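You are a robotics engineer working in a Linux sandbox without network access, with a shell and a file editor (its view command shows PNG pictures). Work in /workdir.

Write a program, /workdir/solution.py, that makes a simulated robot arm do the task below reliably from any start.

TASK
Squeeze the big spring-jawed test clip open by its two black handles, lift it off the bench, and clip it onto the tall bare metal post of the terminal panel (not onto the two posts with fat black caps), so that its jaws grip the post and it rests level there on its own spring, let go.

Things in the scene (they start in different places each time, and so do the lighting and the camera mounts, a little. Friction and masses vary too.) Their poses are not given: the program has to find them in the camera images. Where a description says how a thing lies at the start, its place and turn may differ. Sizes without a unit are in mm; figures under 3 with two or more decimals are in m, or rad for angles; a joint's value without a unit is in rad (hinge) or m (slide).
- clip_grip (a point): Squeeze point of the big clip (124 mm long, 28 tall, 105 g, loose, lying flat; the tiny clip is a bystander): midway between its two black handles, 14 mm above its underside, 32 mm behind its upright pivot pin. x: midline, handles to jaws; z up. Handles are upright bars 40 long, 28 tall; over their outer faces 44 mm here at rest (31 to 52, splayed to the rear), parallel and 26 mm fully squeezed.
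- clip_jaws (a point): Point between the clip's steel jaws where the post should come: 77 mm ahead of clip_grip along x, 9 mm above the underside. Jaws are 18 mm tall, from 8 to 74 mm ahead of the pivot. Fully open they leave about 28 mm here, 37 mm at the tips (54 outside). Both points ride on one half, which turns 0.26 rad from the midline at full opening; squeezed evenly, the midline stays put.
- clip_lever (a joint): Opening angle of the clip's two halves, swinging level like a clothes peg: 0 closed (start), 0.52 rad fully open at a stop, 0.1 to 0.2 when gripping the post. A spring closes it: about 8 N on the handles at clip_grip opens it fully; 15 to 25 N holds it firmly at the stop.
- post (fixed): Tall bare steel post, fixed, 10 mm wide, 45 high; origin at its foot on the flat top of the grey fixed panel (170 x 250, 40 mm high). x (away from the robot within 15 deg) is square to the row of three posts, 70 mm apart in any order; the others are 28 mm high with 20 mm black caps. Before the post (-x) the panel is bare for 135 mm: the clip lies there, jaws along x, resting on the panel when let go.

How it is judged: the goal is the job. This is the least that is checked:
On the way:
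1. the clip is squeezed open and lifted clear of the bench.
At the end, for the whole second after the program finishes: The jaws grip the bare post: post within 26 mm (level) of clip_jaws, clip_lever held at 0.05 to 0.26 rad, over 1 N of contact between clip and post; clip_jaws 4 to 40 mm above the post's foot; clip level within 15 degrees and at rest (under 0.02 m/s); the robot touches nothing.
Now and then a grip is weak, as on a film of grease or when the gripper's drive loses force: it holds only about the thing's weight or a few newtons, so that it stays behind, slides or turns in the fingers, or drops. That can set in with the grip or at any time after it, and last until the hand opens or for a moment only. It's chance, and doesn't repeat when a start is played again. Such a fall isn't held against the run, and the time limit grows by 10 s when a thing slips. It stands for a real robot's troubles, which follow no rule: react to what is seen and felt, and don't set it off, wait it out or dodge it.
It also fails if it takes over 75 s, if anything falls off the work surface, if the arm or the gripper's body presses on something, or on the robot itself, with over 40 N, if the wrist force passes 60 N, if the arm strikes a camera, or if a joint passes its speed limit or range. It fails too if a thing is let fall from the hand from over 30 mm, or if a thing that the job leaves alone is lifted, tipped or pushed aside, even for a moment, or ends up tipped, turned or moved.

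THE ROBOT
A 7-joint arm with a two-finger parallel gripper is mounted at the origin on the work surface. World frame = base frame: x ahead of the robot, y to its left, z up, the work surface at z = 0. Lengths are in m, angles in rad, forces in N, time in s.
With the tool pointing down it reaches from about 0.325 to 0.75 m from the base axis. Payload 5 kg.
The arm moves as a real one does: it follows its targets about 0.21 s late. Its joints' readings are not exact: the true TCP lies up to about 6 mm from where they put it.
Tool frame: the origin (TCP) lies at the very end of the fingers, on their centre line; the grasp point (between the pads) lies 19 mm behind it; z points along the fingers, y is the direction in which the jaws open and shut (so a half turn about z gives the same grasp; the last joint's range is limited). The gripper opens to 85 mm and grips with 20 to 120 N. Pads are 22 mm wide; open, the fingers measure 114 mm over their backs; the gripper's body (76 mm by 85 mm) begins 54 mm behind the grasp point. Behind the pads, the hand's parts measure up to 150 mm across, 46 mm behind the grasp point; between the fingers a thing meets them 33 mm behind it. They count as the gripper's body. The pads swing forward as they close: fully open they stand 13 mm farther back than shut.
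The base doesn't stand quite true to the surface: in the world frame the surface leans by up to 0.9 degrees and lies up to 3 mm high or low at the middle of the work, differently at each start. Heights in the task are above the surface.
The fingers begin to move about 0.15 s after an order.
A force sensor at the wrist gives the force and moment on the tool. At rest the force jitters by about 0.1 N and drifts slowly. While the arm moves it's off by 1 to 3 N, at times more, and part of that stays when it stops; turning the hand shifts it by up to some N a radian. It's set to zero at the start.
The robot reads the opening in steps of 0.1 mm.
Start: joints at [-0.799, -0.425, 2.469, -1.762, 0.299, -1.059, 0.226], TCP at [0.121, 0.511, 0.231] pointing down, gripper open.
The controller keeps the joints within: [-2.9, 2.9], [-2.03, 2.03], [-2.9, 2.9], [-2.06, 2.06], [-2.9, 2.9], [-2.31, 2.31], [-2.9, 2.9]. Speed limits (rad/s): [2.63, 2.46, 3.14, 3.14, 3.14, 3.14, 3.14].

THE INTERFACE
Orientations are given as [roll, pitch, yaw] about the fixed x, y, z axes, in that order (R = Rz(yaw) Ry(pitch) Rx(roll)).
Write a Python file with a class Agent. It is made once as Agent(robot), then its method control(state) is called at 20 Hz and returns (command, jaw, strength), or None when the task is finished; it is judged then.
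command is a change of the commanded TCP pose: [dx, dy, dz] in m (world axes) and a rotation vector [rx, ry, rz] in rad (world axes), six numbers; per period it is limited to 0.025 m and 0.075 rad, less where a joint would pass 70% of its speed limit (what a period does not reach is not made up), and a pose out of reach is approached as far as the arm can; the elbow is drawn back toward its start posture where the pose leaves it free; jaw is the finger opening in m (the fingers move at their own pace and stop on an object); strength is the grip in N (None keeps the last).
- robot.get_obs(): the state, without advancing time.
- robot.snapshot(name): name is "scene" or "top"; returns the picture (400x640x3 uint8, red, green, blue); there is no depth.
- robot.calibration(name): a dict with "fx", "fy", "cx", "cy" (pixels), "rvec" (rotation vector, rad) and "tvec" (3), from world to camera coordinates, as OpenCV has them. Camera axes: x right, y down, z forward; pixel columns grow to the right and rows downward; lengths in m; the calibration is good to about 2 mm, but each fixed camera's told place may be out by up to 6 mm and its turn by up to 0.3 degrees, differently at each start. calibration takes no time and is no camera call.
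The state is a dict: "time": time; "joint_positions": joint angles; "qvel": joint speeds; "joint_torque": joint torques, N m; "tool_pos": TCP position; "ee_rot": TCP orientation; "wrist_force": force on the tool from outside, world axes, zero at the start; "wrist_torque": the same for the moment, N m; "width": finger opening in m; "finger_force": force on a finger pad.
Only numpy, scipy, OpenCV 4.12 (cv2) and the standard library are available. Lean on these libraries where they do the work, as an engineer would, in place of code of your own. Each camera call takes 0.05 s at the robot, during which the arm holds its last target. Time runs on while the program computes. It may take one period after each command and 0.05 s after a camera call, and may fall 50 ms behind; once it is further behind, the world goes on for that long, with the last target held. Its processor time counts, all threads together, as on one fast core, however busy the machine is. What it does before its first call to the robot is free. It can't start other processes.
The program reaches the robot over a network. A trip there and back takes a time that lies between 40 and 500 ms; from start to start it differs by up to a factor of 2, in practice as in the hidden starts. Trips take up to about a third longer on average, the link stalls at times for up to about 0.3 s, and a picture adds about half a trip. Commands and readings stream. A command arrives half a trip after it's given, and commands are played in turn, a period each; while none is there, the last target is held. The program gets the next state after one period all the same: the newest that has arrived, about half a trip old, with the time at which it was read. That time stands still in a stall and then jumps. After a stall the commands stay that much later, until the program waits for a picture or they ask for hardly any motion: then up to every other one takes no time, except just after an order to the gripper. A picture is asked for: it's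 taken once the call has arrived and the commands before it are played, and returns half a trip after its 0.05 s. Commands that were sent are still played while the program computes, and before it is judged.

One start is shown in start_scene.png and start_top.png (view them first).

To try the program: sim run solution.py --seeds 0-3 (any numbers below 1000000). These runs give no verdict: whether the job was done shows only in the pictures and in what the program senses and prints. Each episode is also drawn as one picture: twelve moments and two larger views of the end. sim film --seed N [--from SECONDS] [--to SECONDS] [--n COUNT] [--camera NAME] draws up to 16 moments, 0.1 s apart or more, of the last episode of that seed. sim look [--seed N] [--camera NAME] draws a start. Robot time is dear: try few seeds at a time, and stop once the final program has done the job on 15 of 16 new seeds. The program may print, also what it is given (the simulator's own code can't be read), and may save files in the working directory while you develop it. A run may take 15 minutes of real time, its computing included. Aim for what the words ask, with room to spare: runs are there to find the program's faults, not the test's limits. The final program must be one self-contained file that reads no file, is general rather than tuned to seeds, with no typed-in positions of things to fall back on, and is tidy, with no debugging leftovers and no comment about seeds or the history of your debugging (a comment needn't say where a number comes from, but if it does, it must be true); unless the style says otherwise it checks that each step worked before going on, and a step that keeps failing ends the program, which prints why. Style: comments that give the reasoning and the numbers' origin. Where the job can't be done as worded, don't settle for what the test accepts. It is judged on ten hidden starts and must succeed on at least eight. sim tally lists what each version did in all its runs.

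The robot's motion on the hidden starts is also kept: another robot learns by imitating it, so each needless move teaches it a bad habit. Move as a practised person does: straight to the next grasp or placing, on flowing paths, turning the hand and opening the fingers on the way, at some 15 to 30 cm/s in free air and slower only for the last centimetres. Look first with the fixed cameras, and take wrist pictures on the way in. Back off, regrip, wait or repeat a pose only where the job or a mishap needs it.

View /workdir/start_scene.png

View /workdir/start_top.png

```bash
cd /workdir; ls -la; sim --help; nproc; python3 -V
```

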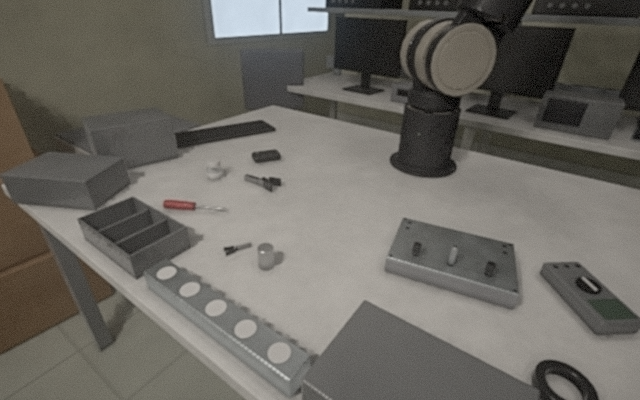

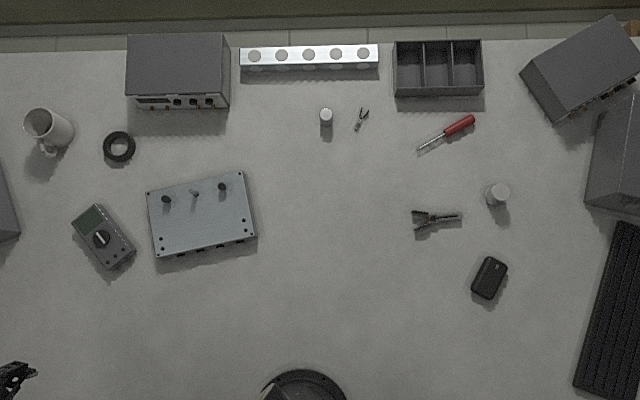

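```text
total 736
drwxr-xr-x  3 agent agent   4096 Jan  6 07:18 .
drwxr-xr-x 23 root  root    4096 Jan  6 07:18 ..
drwxr-xr-x  2 agent agent   4096 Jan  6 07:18 pics
-rw-r--r--  1 agent agent 368750 Jan  1  1970 start_scene.png
-rw-r--r--  1 agent agent 366773 Jan  1  1970 start_top.png
usage: sim [-h] {run,look,film,tally} ...

positional arguments:
  {run,look,film,tally}

options:
  -h, --help            show this help message and exit
4
Python 3.13.15
```

```bash
cd /workdir; for c in run look film tally; do sim $c --help; done; ls pics; python3 -c "import cv2,scipy,numpy;print(cv2.__version__,scipy.__version__,numpy.__version__)"; python3 -c "import matplotlib" ; sim tally
```

```bash
cd /workdir; python3 -c "
import cv2,numpy as np
t=cv2.imread('start_top.png');s=cv2.imread('start_scene.png')
a=cv2.resize(t[190:250,395:475],None,fx=8,fy=8,interpolation=cv2.INTER_CUBIC)
b=cv2.resize(s[155:215,225:305],None,fx=8,fy=8,interpolation=cv2.INTER_CUBIC)
c=cv2.resize(t[155:275,125:285],None,fx=4,fy=4,interpolation=cv2.INTER_CUBIC)
d=cv2.resize(s[200:320,375:535],None,fx=4,fy=4,interpolation=cv2.INTER_CUBIC)
cv2.imwrite('/tmp/z.png',np.vstack([np.hstack([a,b]),np.hstack([c,d])]))"
```

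View /tmp/z.png

```text
usage: sim run [-h] [--seeds SEEDS] [--film] program

positional arguments:
  program

options:
  -h, --help     show this help message and exit
  --seeds SEEDS
  --film
usage: sim look [-h] [--seed SEED] [--camera CAMERA]

options:
  -h, --help       show this help message and exit
  --seed SEED
  --camera CAMERA
usage: sim film [-h] [--seed SEED] [--from START] [--to STOP] [--n N]
                [--camera CAMERA]

options:
  -h, --help       show this help message and exit
  --seed SEED
  --from START
  --to STOP
  --n N
  --camera CAMERA
usage: sim tally [-h] [program]

positional arguments:
  program

options:
  -h, --help  show this help message and exit
4.12.0 1.16.1 2.3.5
no runs yet
Traceback (most recent call last):
  File "<string>", line 1, in <module>
    import matplotlib
ModuleNotFoundError: No module named 'matplotlib'
```

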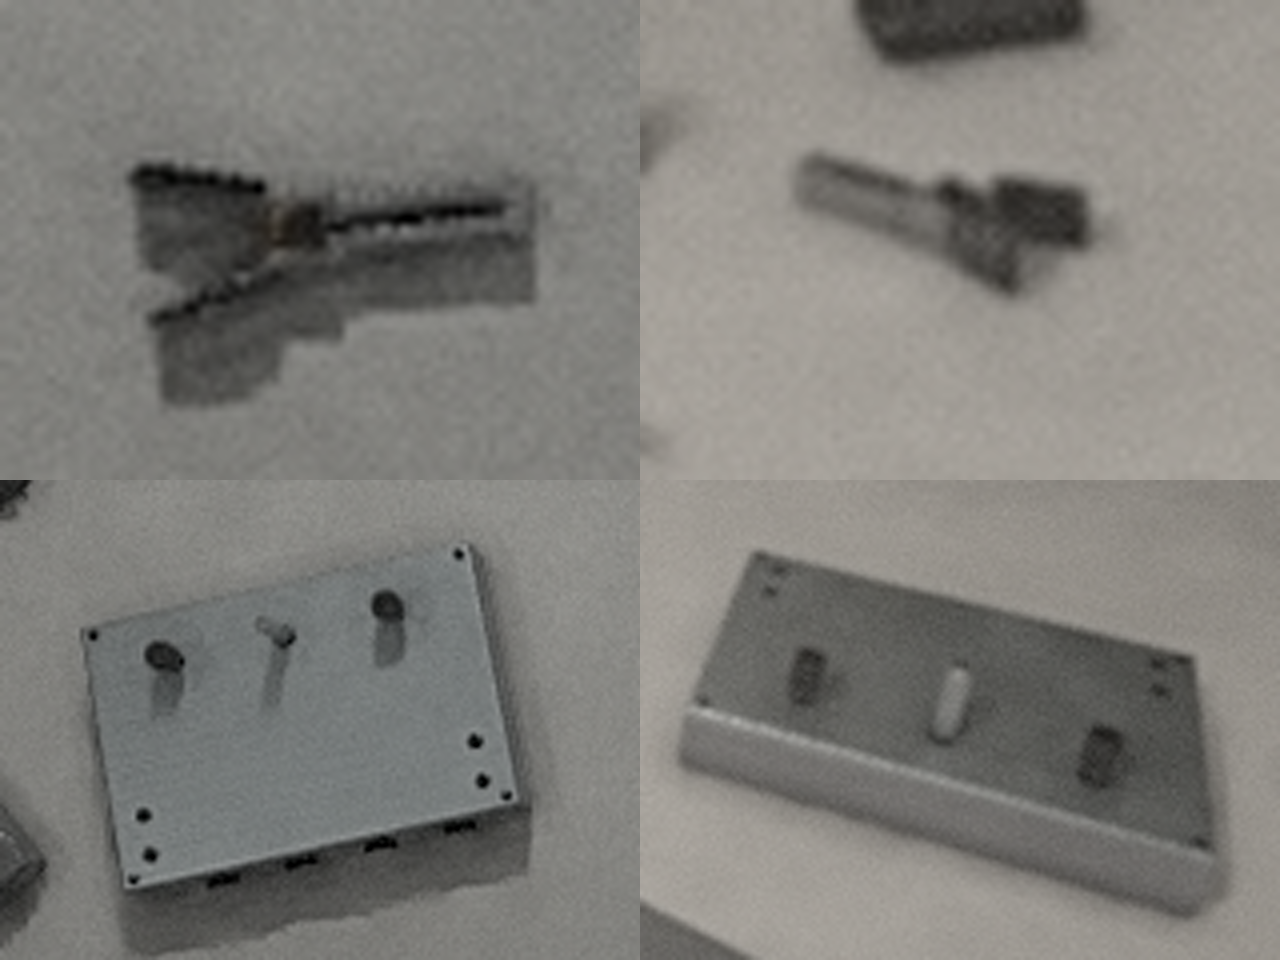

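```bash
cd /workdir; for s in 0 1 2 3 4 5; do sim look --seed $s; done; ls -la pics; python3 -c "
import cv2,glob
for f in glob.glob('pics/*'): print(f,cv2.imread(f).shape)"
```

```text
picture: /workdir/pics/look_1.png
picture: /workdir/pics/look_2.png
picture: /workdir/pics/look_3.png
picture: /workdir/pics/look_4.png
picture: /workdir/pics/look_5.png
picture: /workdir/pics/look_6.png
total 2204
drwxr-xr-x 2 agent agent   4096 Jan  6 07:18 .
drwxr-xr-x 3 agent agent   4096 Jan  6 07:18 ..
-rw-r--r-- 1 agent agent 364879 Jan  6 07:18 look_1.png
-rw-r--r-- 1 agent agent 371411 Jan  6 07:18 look_2.png
-rw-r--r-- 1 agent agent 374814 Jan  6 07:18 look_3.png
-rw-r--r-- 1 agent agent 367540 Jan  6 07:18 look_4.png
-rw-r--r-- 1 agent agent 380444 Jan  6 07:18 look_5.png
-rw-r--r-- 1 agent agent 378256 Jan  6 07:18 look_6.png
pics/look_5.png (400, 640, 3)
pics/look_4.png (400, 640, 3)
pics/look_3.png (400, 640, 3)
pics/look_6.png (400, 640, 3)
pics/look_1.png (400, 640, 3)
pics/look_2.png (400, 640, 3)
```

```bash
cd /workdir; for s in 0 1 2 3 4 5 6 7 8 9 10 11; do sim look --seed $s --camera top; done >/dev/null; python3 -c "
import cv2,numpy as np
I=[cv2.imread(f'pics/look_{i}.png') for i in range(1,19)]
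cv2.imwrite('/tmp/a.png',np.vstack([np.hstack(I[i:i+2]) for i in (0,2,4)]))
cv2.imwrite('/tmp/b.png',np.vstack([np.hstack(I[i:i+3]) for i in (6,9,12,15)]))
"
```

View /tmp/a.png

View /tmp/b.png

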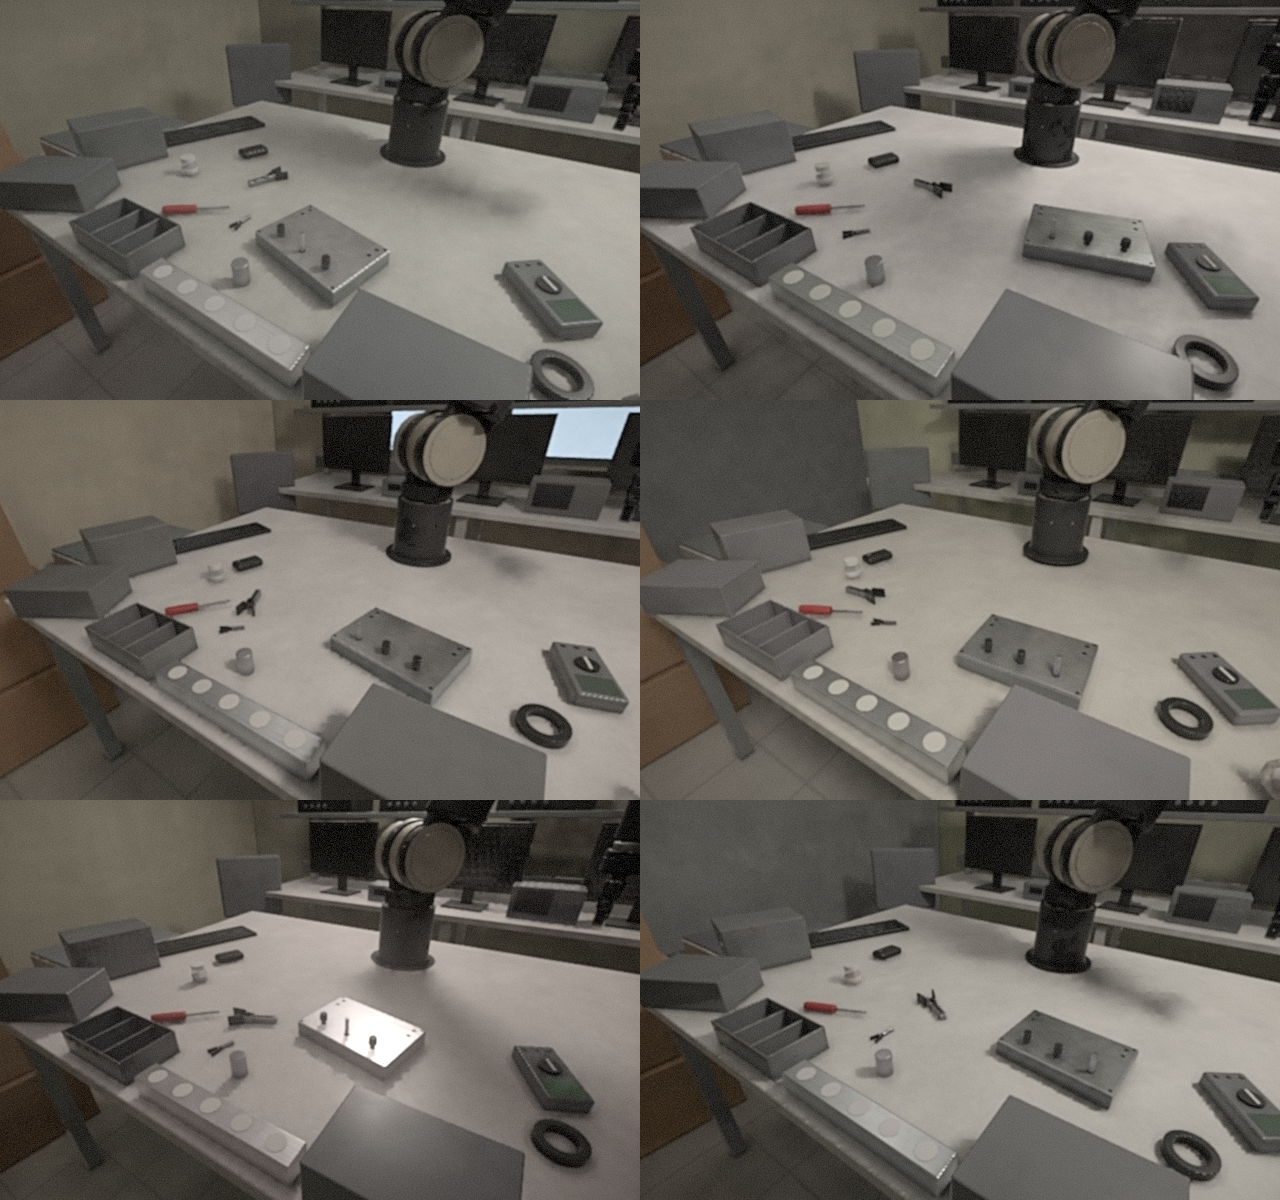

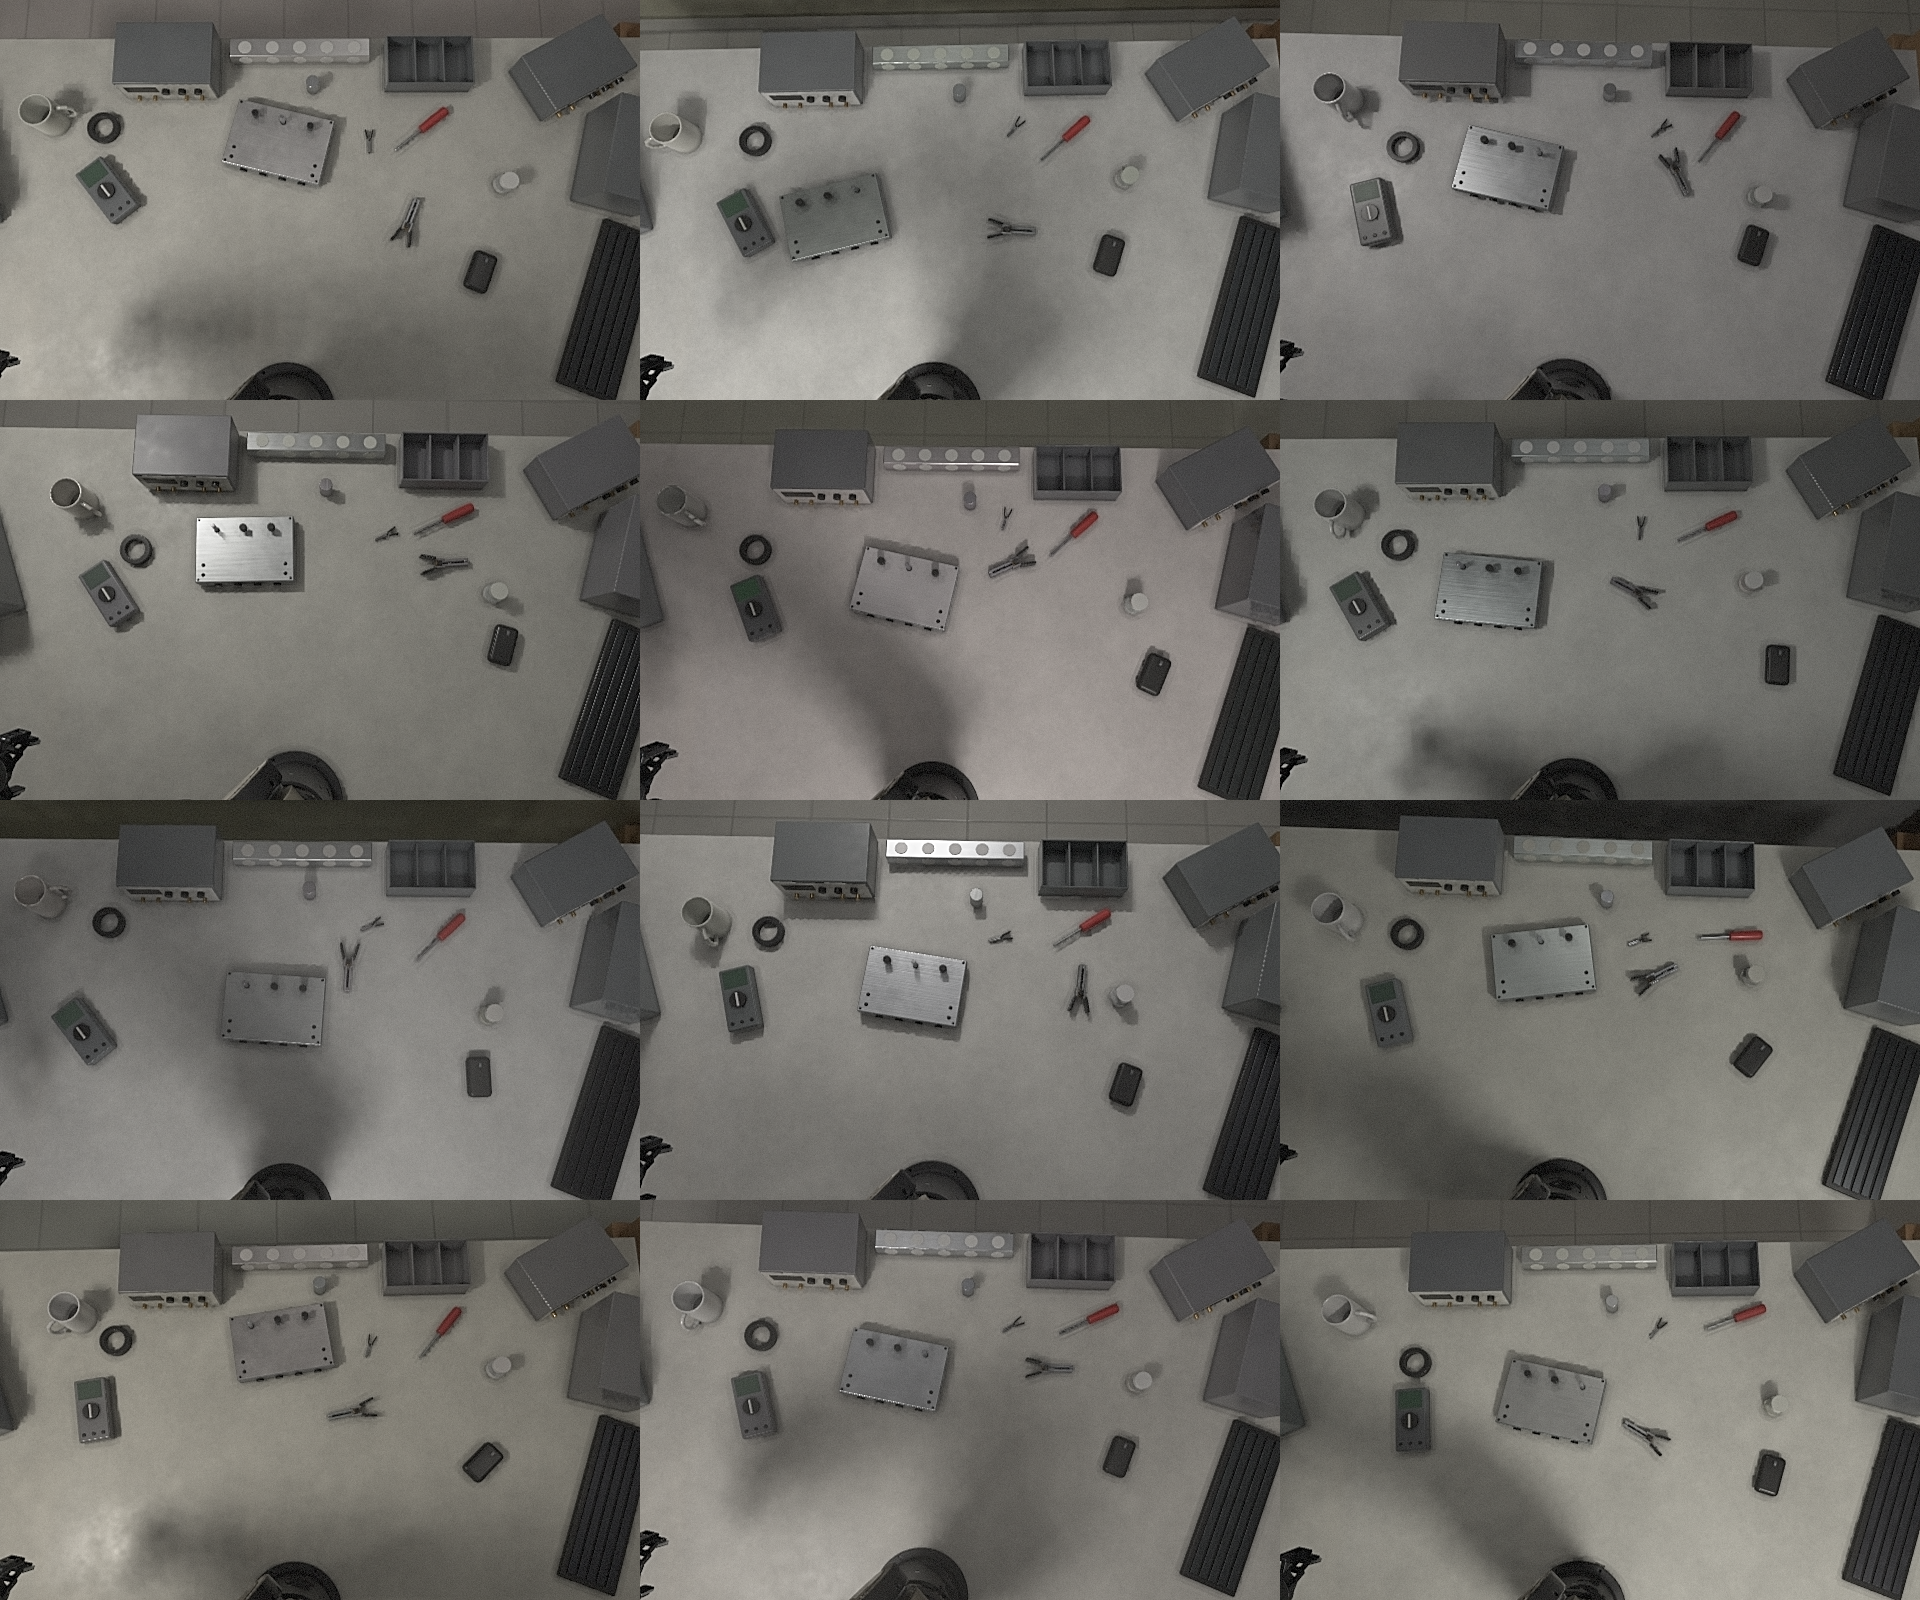

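```bash
cd /workdir; mkdir -p data; cat > capture.py <<'E'
import numpy as np, pickle, os, time
class Agent:
    def __init__(s, robot):
        s.r=robot
    def control(s, st):
        r=s.r
        d={'st':st}
        for n in ('top','scene'):
            d[n]=r.snapshot(n); d[n+'_cal']=r.calibration(n)
            print(n, r.get_obs()['time'])
        key='%.5f'%d['top_cal']['tvec'][0]
        pickle.dump(d,open('/workdir/data/cap_%s.pkl'%key,'wb'))
        print(key, d['top_cal'], d['scene_cal'], st)
        return None
E
time sim run capture.py --seeds 0-11 | cut -c1-1500 | head -70; ls data
```

```text
seed 0: ran (2.27 s)
  peaks (forces smoothed over 0.04 s; joint_speed as a share of its limit): {'wrist_N': 0.04, 'joint_speed': 0.0}
  printed:
    top 0.3333
    scene 0.8
    -0.09117 {'fx': 473.14485530868683, 'fy': 473.14485530868683, 'cx': 325.7145428442778, 'cy': 198.83299339991098, 'rvec': array([ 2.12972089, -2.14643986,  0.15961629]), 'tvec': array([-0.09117074,  0.51213614,  1.12121717])} {'fx': 335.5329793258237, 'fy': 335.5329793258237, 'cx': 319.01135899900777, 'cy': 195.23470740195646, 'rvec': array([ 1.12664487,  2.09160393, -1.17824026]), 'tvec': array([ 0.33521954, -0.1422976 ,  1.22874959])} {'time': 0.0, 'joint_positions': array([-0.79939761, -0.42533094,  2.46955748, -1.76234326,  0.29894747,
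           -1.0587057 ,  0.22580964]), 'qvel': array([-0.00158811, -0.00058328, -0.0013145 ,  0.00046653,  0.00069866,
            0.0021545 ,  0.00032663]), 'joint_torque': array([-1.95438349e-01,  5.52124482e+01, -1.13129943e+01,  2.68540420e+01,
           -1.44619524e+00, -5.57644436e-02,  2.29852361e-02]), 'tool_pos': array([0.12058413, 0.51085552, 0.2311345 ]), 'ee_rot': array([3.14125964e+00, 4.05314687e-04, 1.33905290e+00]), 'wrist_force': array([0., 0., 0.]), 'wrist_torque': array([-0.00443074, -0.00286597, -0.00666453]), 'finger_force': 0.0, 'width': 0.085412}
seed 1: ran (2.25 s)
  peaks (forces smoothed over 0.04 s; joint_speed as a share of its limit): {'wrist_N': 0.04, 'joint_speed': 0.0}
  printed:
    top 0.325
    scene 0.7667
    -0.06969 {'fx': 473.14485530868683, 'fy': 473.14485530868683, 'cx': 325.7145428442778, 'cy': 198.83299339991098, 'rvec': array([ 2.1202579 , -2.1635126 ,  0.16105653]), 'tvec': array([-0.06969497,  0.50934212,  1.14316655])} {'fx': 335.5329793258237, 'fy': 335.5329793258237, 'cx': 319.01135899900777, 'cy': 195.23470740195646, 'rvec': array([ 1.14368817,  2.03038287, -1.19783823]), 'tvec': array([ 0.31395466, -0.14637051,  1.21682094])} {'time': 0.0, 'joint_positions': array([-0.79938357, -0.42487755,  2.46954983, -1.76234974,  0.29895052,
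           -1.05869039,  0.22579747]), 'qvel': array([-0.00137325, -0.00012152,  0.00132702,  0.00218448,  0.0006707 ,
            0.00050742,  0.0007249 ]), 'joint_torque': array([-1.14747703e+00,  6.08311691e+01, -1.45895971e+01,  2.69422728e+01,
           -1.86393738e+00, -1.25715406e-02,  2.26177883e-02]), 'tool_pos': array([0.12053874, 0.51090209, 0.23126154]), 'ee_rot': array([-3.14154136e+00,  1.50393049e-04,  1.33906909e+00]), 'wrist_force': array([0., 0., 0.]), 'wrist_torque': array([ 0.00657663, -0.01504702,  0.00445181]), 'finger_force': 0.0, 'width': 0.085412}
seed 2: ran (2.52 s)
  peaks (forces smoothed over 0.04 s; joint_speed as a share of its limit): {'wrist_N': 0.04, 'joint_speed': 0.0}
  printed:
    top 0.4167
    scene 1.0333
    -0.10151 {'fx': 473.14485530868683, 'fy': 473.14485530868683, 'cx': 325.7145428442778, 'cy': 198.83299339991098, 'rvec': array([ 2.16099283, -2.12718976,  0.19080775]), 'tvec': array([-0.10151202,  0.51188004,  1.13991038])} {'fx': 335.5329793258237, 'fy': 335.5329793258237, 'cx': 319.01135899900777, 'cy': 195.23470740195646, 'rvec': array([ 1.14393574,  2.08576339, -1.21413276]), 'tvec': array([ 0.35725763, -0.15761097,  1.23282705])} {'time': 0.0, 'joint_positions': array([-0.799385  , -0.42532465,  2.46955207, -1.76270006,  0.2989422 ,
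           -1.05868447,  0.22580142]), 'qvel': array([ 0.00098406,  0.00052381,  0.00102715, -0.00122535,  0.00034194,
            0.00130191,  0.00053168]), 'joint_torque': array([ 3.26854489e-02,  5.51591542e+01, -1.12714758e+01,  2.31854359e+01,
           -1.42837748e+00, -6.27454054e-02, -3.96433104e-03]), 'tool_pos': array([0.1206351 , 0.51067501, 0.2310399 ]), 'ee_rot': array([3.14113738e+00, 6.99065212e-04, 1.33897968e+00]), 'wrist_force': array([0., 0., 0.]), 'wrist_torque': array([ 0.0016563 ,  0.00864103, -0.00470623]), 'finger_force': 0.0, 'width': 0.085412}
seed 3: ran (2.07 s)
  peaks (forces smoothed over 0.04 s; joint_speed as a share of its limit): {'wrist_N': 0.03, 'joint_speed': 0.0}
  printed:
    top 0.275
    scene 0.65
    -0.07993 {'fx': 473.14485530868683, 'fy': 473.14485530868683, 'cx': 325.7145428442778, 'cy': 198.83299339991098, 'rvec': array([ 2.16479254, -2.11646384,  0.14067162]), 'tvec': array([-0.07992561,  0.48891385,  1.14859816])} {'fx': 335.5329793258237, 'fy': 335.5329793258237, 'cx': 319.01135899900777, 'cy': 195.23470740195646, 'rvec': array([ 1.15826645,  2.08723206, -1.19479878]), 'tvec': array([ 0.34994254, -0.16462193,  1.22636584])} {'time': 0.0, 'joint_positions': array([-0.79940017, -0.4248783 ,  2.46953825, -1.76270504,  0.29895616,
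           -1.05869317,  0.22580348]), 'qvel': array([ 9.14137363e-05,  8.50218825e-04, -3.46394283e-04, -1.02076948e-03,
           -1.42683073e-05, -7.78748053e-04, -1.36419855e-04]), 'joint_torque': array([ 1.18551521e+00,  5.94921503e+01, -1.36925789e+01,  2.33846490e+01,
           -1.76664009e+00, -2.36263049e-02,  2.78168624e-02]), 'tool_pos': array([0.12060411, 0.51070892, 0.23116548]), 'ee_rot': array([3.14151882e+00, 4.69997265e-04, 1.33894193e+00]), 'wrist_force': array([0., 0., 0.]), 'wrist_torque': array([-0.00437703, -0.00608486, -0.00930482]), 'finger_force': 0.0, 'width': 0.085412}
seed 4: ran (2.36 s)
  peaks (forces smoothed over 0.04 s; joint_speed as a share of its limit): {'wrist_N': 0.05, 'joint_speed': 0.0}
  printed:
    top 0.3833
    scene 0.9083
    -0.08095 {'fx': 473.14485530868683, 'fy': 473.14485530868683, 'cx': 325.7145428442778, 'cy': 198.83299339991098, 'rvec': array([ 2.14566496, -2.12245464,  0.15497688]), 'tvec': array([-0.08095247,  0.51101819,  1.14778515])} {'fx': 335.5329793258237, 'fy': 335.5329793258237, 'cx': 319.01135899900777, 'cy': 195.23470740195646, 'rvec': array([ 1.14560111,  2.03324198, -1.22496556]), 'tvec': array([ 0.3081624 , -0.12798306,  1.25258236])} {'time': 0.0, 'joint_positions': array([-0.79938476, -0.42487767,  2.46955277, -1.76269855,  0.2989516 ,
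           -1.0586942 ,  0.22579001]), 'qvel': array([-5.02738839e-04, -6.80854986e-04, -8.45192145e-04,  3.97838957e-04,
            4.94133177e-04, -2.72333337e-04, -3.72886596e-05]), 'joint_torque': array([-8.16199890e-01,  6.04576804e+01, -1.14800460e+01,  2.33251524e+01,
           -1.87884562e+00,  1.74601200e-02, -1.00481830e-02]), 'tool_pos': array([0.12059038, 0.51071407, 0.23116572]), 'ee_rot': array([3.14152078e+00, 4.68983337e-04, 1.33898796e+00]), 'wrist_force': array([0., 0., 0.]), 'wrist_torque': array([ 0.01728293, -0.01241332,  0.01855988]), 'finger_force': 0.0, 'width': 0.085412}
seed 5: ran (2.26 s)
  peaks (forces smoothed over 0.04 s; joint_speed as a share of its limit): {'wrist_N': 0.04, 'joint_speed': 0.0}
  printed:
    top 0.4583
    scene 0.85
    -0.08382 {'fx': 473.14485530868683, 'fy': 473.14485530868683, 'cx': 325.7145428442778, 'cy': 198.83299339991098, 'rvec': array([ 2.12847435, -2.16236028,  0.1673364 ]), 'tvec': array([-0.08381614,  0.50165425,  1.13218754])} {'fx': 335.5329793258237, 'fy': 335.5329793258237, 'cx': 319.01135899900777, 'cy': 195.23470740195646, 'rvec': array([ 1.09295115,  2.08728591, -1.18799289]), 'tvec': array([ 0.35901881, -0.12598213,  1.21954464])} {'time': 0.0, 'joint_positions': array([-0.79938835, -0.42533344,  2.46954754, -1.762354  ,  0.29895146,
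           -1.0587006 ,  0.22578831]), 'qvel': array([-7.88926852e-04, -1.27806592e-03,  6.24684746e-04, -9.21422474e-05,
            5.04903801e-04, -2.32952454e-03, -1.02420361e-03]), 'joint_torque': array([-2.18982103e-01,  5.54617133e+01, -1.43122487e+01,  2.67395701e+01,
           -1.45207151e+00, -7.63315867e-02,  3.31822262e-02]), 'tool_pos': array([0.12058428, 0.51085243, 0.23113198]), 'ee_rot': array([3.14125604e+00, 4.08685990e-04, 1.33906972e+00]), 'wrist_force': array([0., 0., 0.]), 'wrist_torque': array([-0.0014606 ,  0.00390958,  0.0062671 ]), 'finger_force': 0.0, 'width': 0.085412}
seed 6: ran (2.37 s)
  peaks (forces smoothed over 0.04 s; joint_speed as a share of its limit): {'wrist_N': 0.03, 'joint_speed': 0.0}
  printed:
    top 0.3833
    scene 0.9
    -0.10334 {'fx': 473.14485530868683, 'fy': 473.14485530868683, 'cx': 325.7145428442778, 'cy': 198.83299339991098, 'rvec': array([ 2.16857918, -2.14119363,  0.13815409]), 'tvec': array([-0.10333645,  0.5140206 ,  1.14557698])} {'fx': 335.5329793258237, 'fy': 335.5329793258237, 'cx': 319.01135899900777, 'cy': 195.23470740195646, 'rvec': array([ 1.14138594,  2.06362067, -1.18963363]), 'tvec': array([ 0.323316  , -0.14362148,  1.23054718])} {'time': 0.0, 'joint_positions': array([-0.79939113, -0.42533451,  2.4695525 , -1.76270401,  0.29894156,
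           -1.05868616,  0.22579889]), 'qvel': array([ 0.00011176, -0.00088122, -0.00087939,  0.00115124,  0.00035701,
           -0.00100309,  0.00015346]), 'joint_torque': array([-1.00476872e+00,  5.54988355e+01, -1.15619578e+01,  2.32087184e+01,
           -1.50381445e+00, -2.21518747e-02,  5.23322582e-03]), 'tool_pos': array([0.12063975, 0.51067062, 0.23103601]), 'ee_rot': array([3.14112683e+00, 7.09597399e-04, 1.33897575e+00]), 'wrist_force': array([0., 0., 0.]), 'wrist_torque': array([0.00760352, 0.002767  , 0.00352656]), 'finger_force': 0.0, 'width': 0.085412}
seed 7: ran (2.33 s)
  peaks (forces smoothed over 0.04 s; joint_speed as a share of its limit): {'wrist_N': 0.05, 'joint_speed': 0.0}
  printed:
    top 0.3417
    scene 0.875
    -0.08505 {'fx': 473.14485530868683, 'fy': 473.14485530868683, 'cx': 325.7145428442778, 'cy': 198.83299339991098, 'rvec': array([ 2.1466536 , -2.08825447,  0.15775645]), 'tvec': array([-0.08505394,  0.50311451,  1.12025708])} {'fx': 335.5329793258237, 'fy': 335.5329793258237, 'cx': 319.01135899900777, 'cy': 195.23470740195646, 'rvec': array([ 1.15114493,  2.06751437, -1.21924203]), 'tvec': array([ 0.34983789, -0.1466958 ,  1.1970523 ])} {'time': 0.0, 'joint_positions': array([-0.79940079, -0.42487595,  2.46954572, -1.76235735,  0.29894955,
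           -1.05869867,  0.22579869]), 'qvel': array([ 1.44422795e-04,  2.34314788e-04,  1.11296126e-03, -8.06578603e-04,
cap_-0.06940.pkl
cap_-0.06969.pkl
cap_-0.07352.pkl
cap_-0.07993.pkl
cap_-0.08095.pkl
cap_-0.08382.pkl
cap_-0.08505.pkl
cap_-0.09117.pkl
cap_-0.10151.pkl
cap_-0.10334.pkl
cap_-0.11035.pkl
cap_-0.11437.pkl

real	0m8.107s
user	0m0.031s
sys	0m0.000s
```

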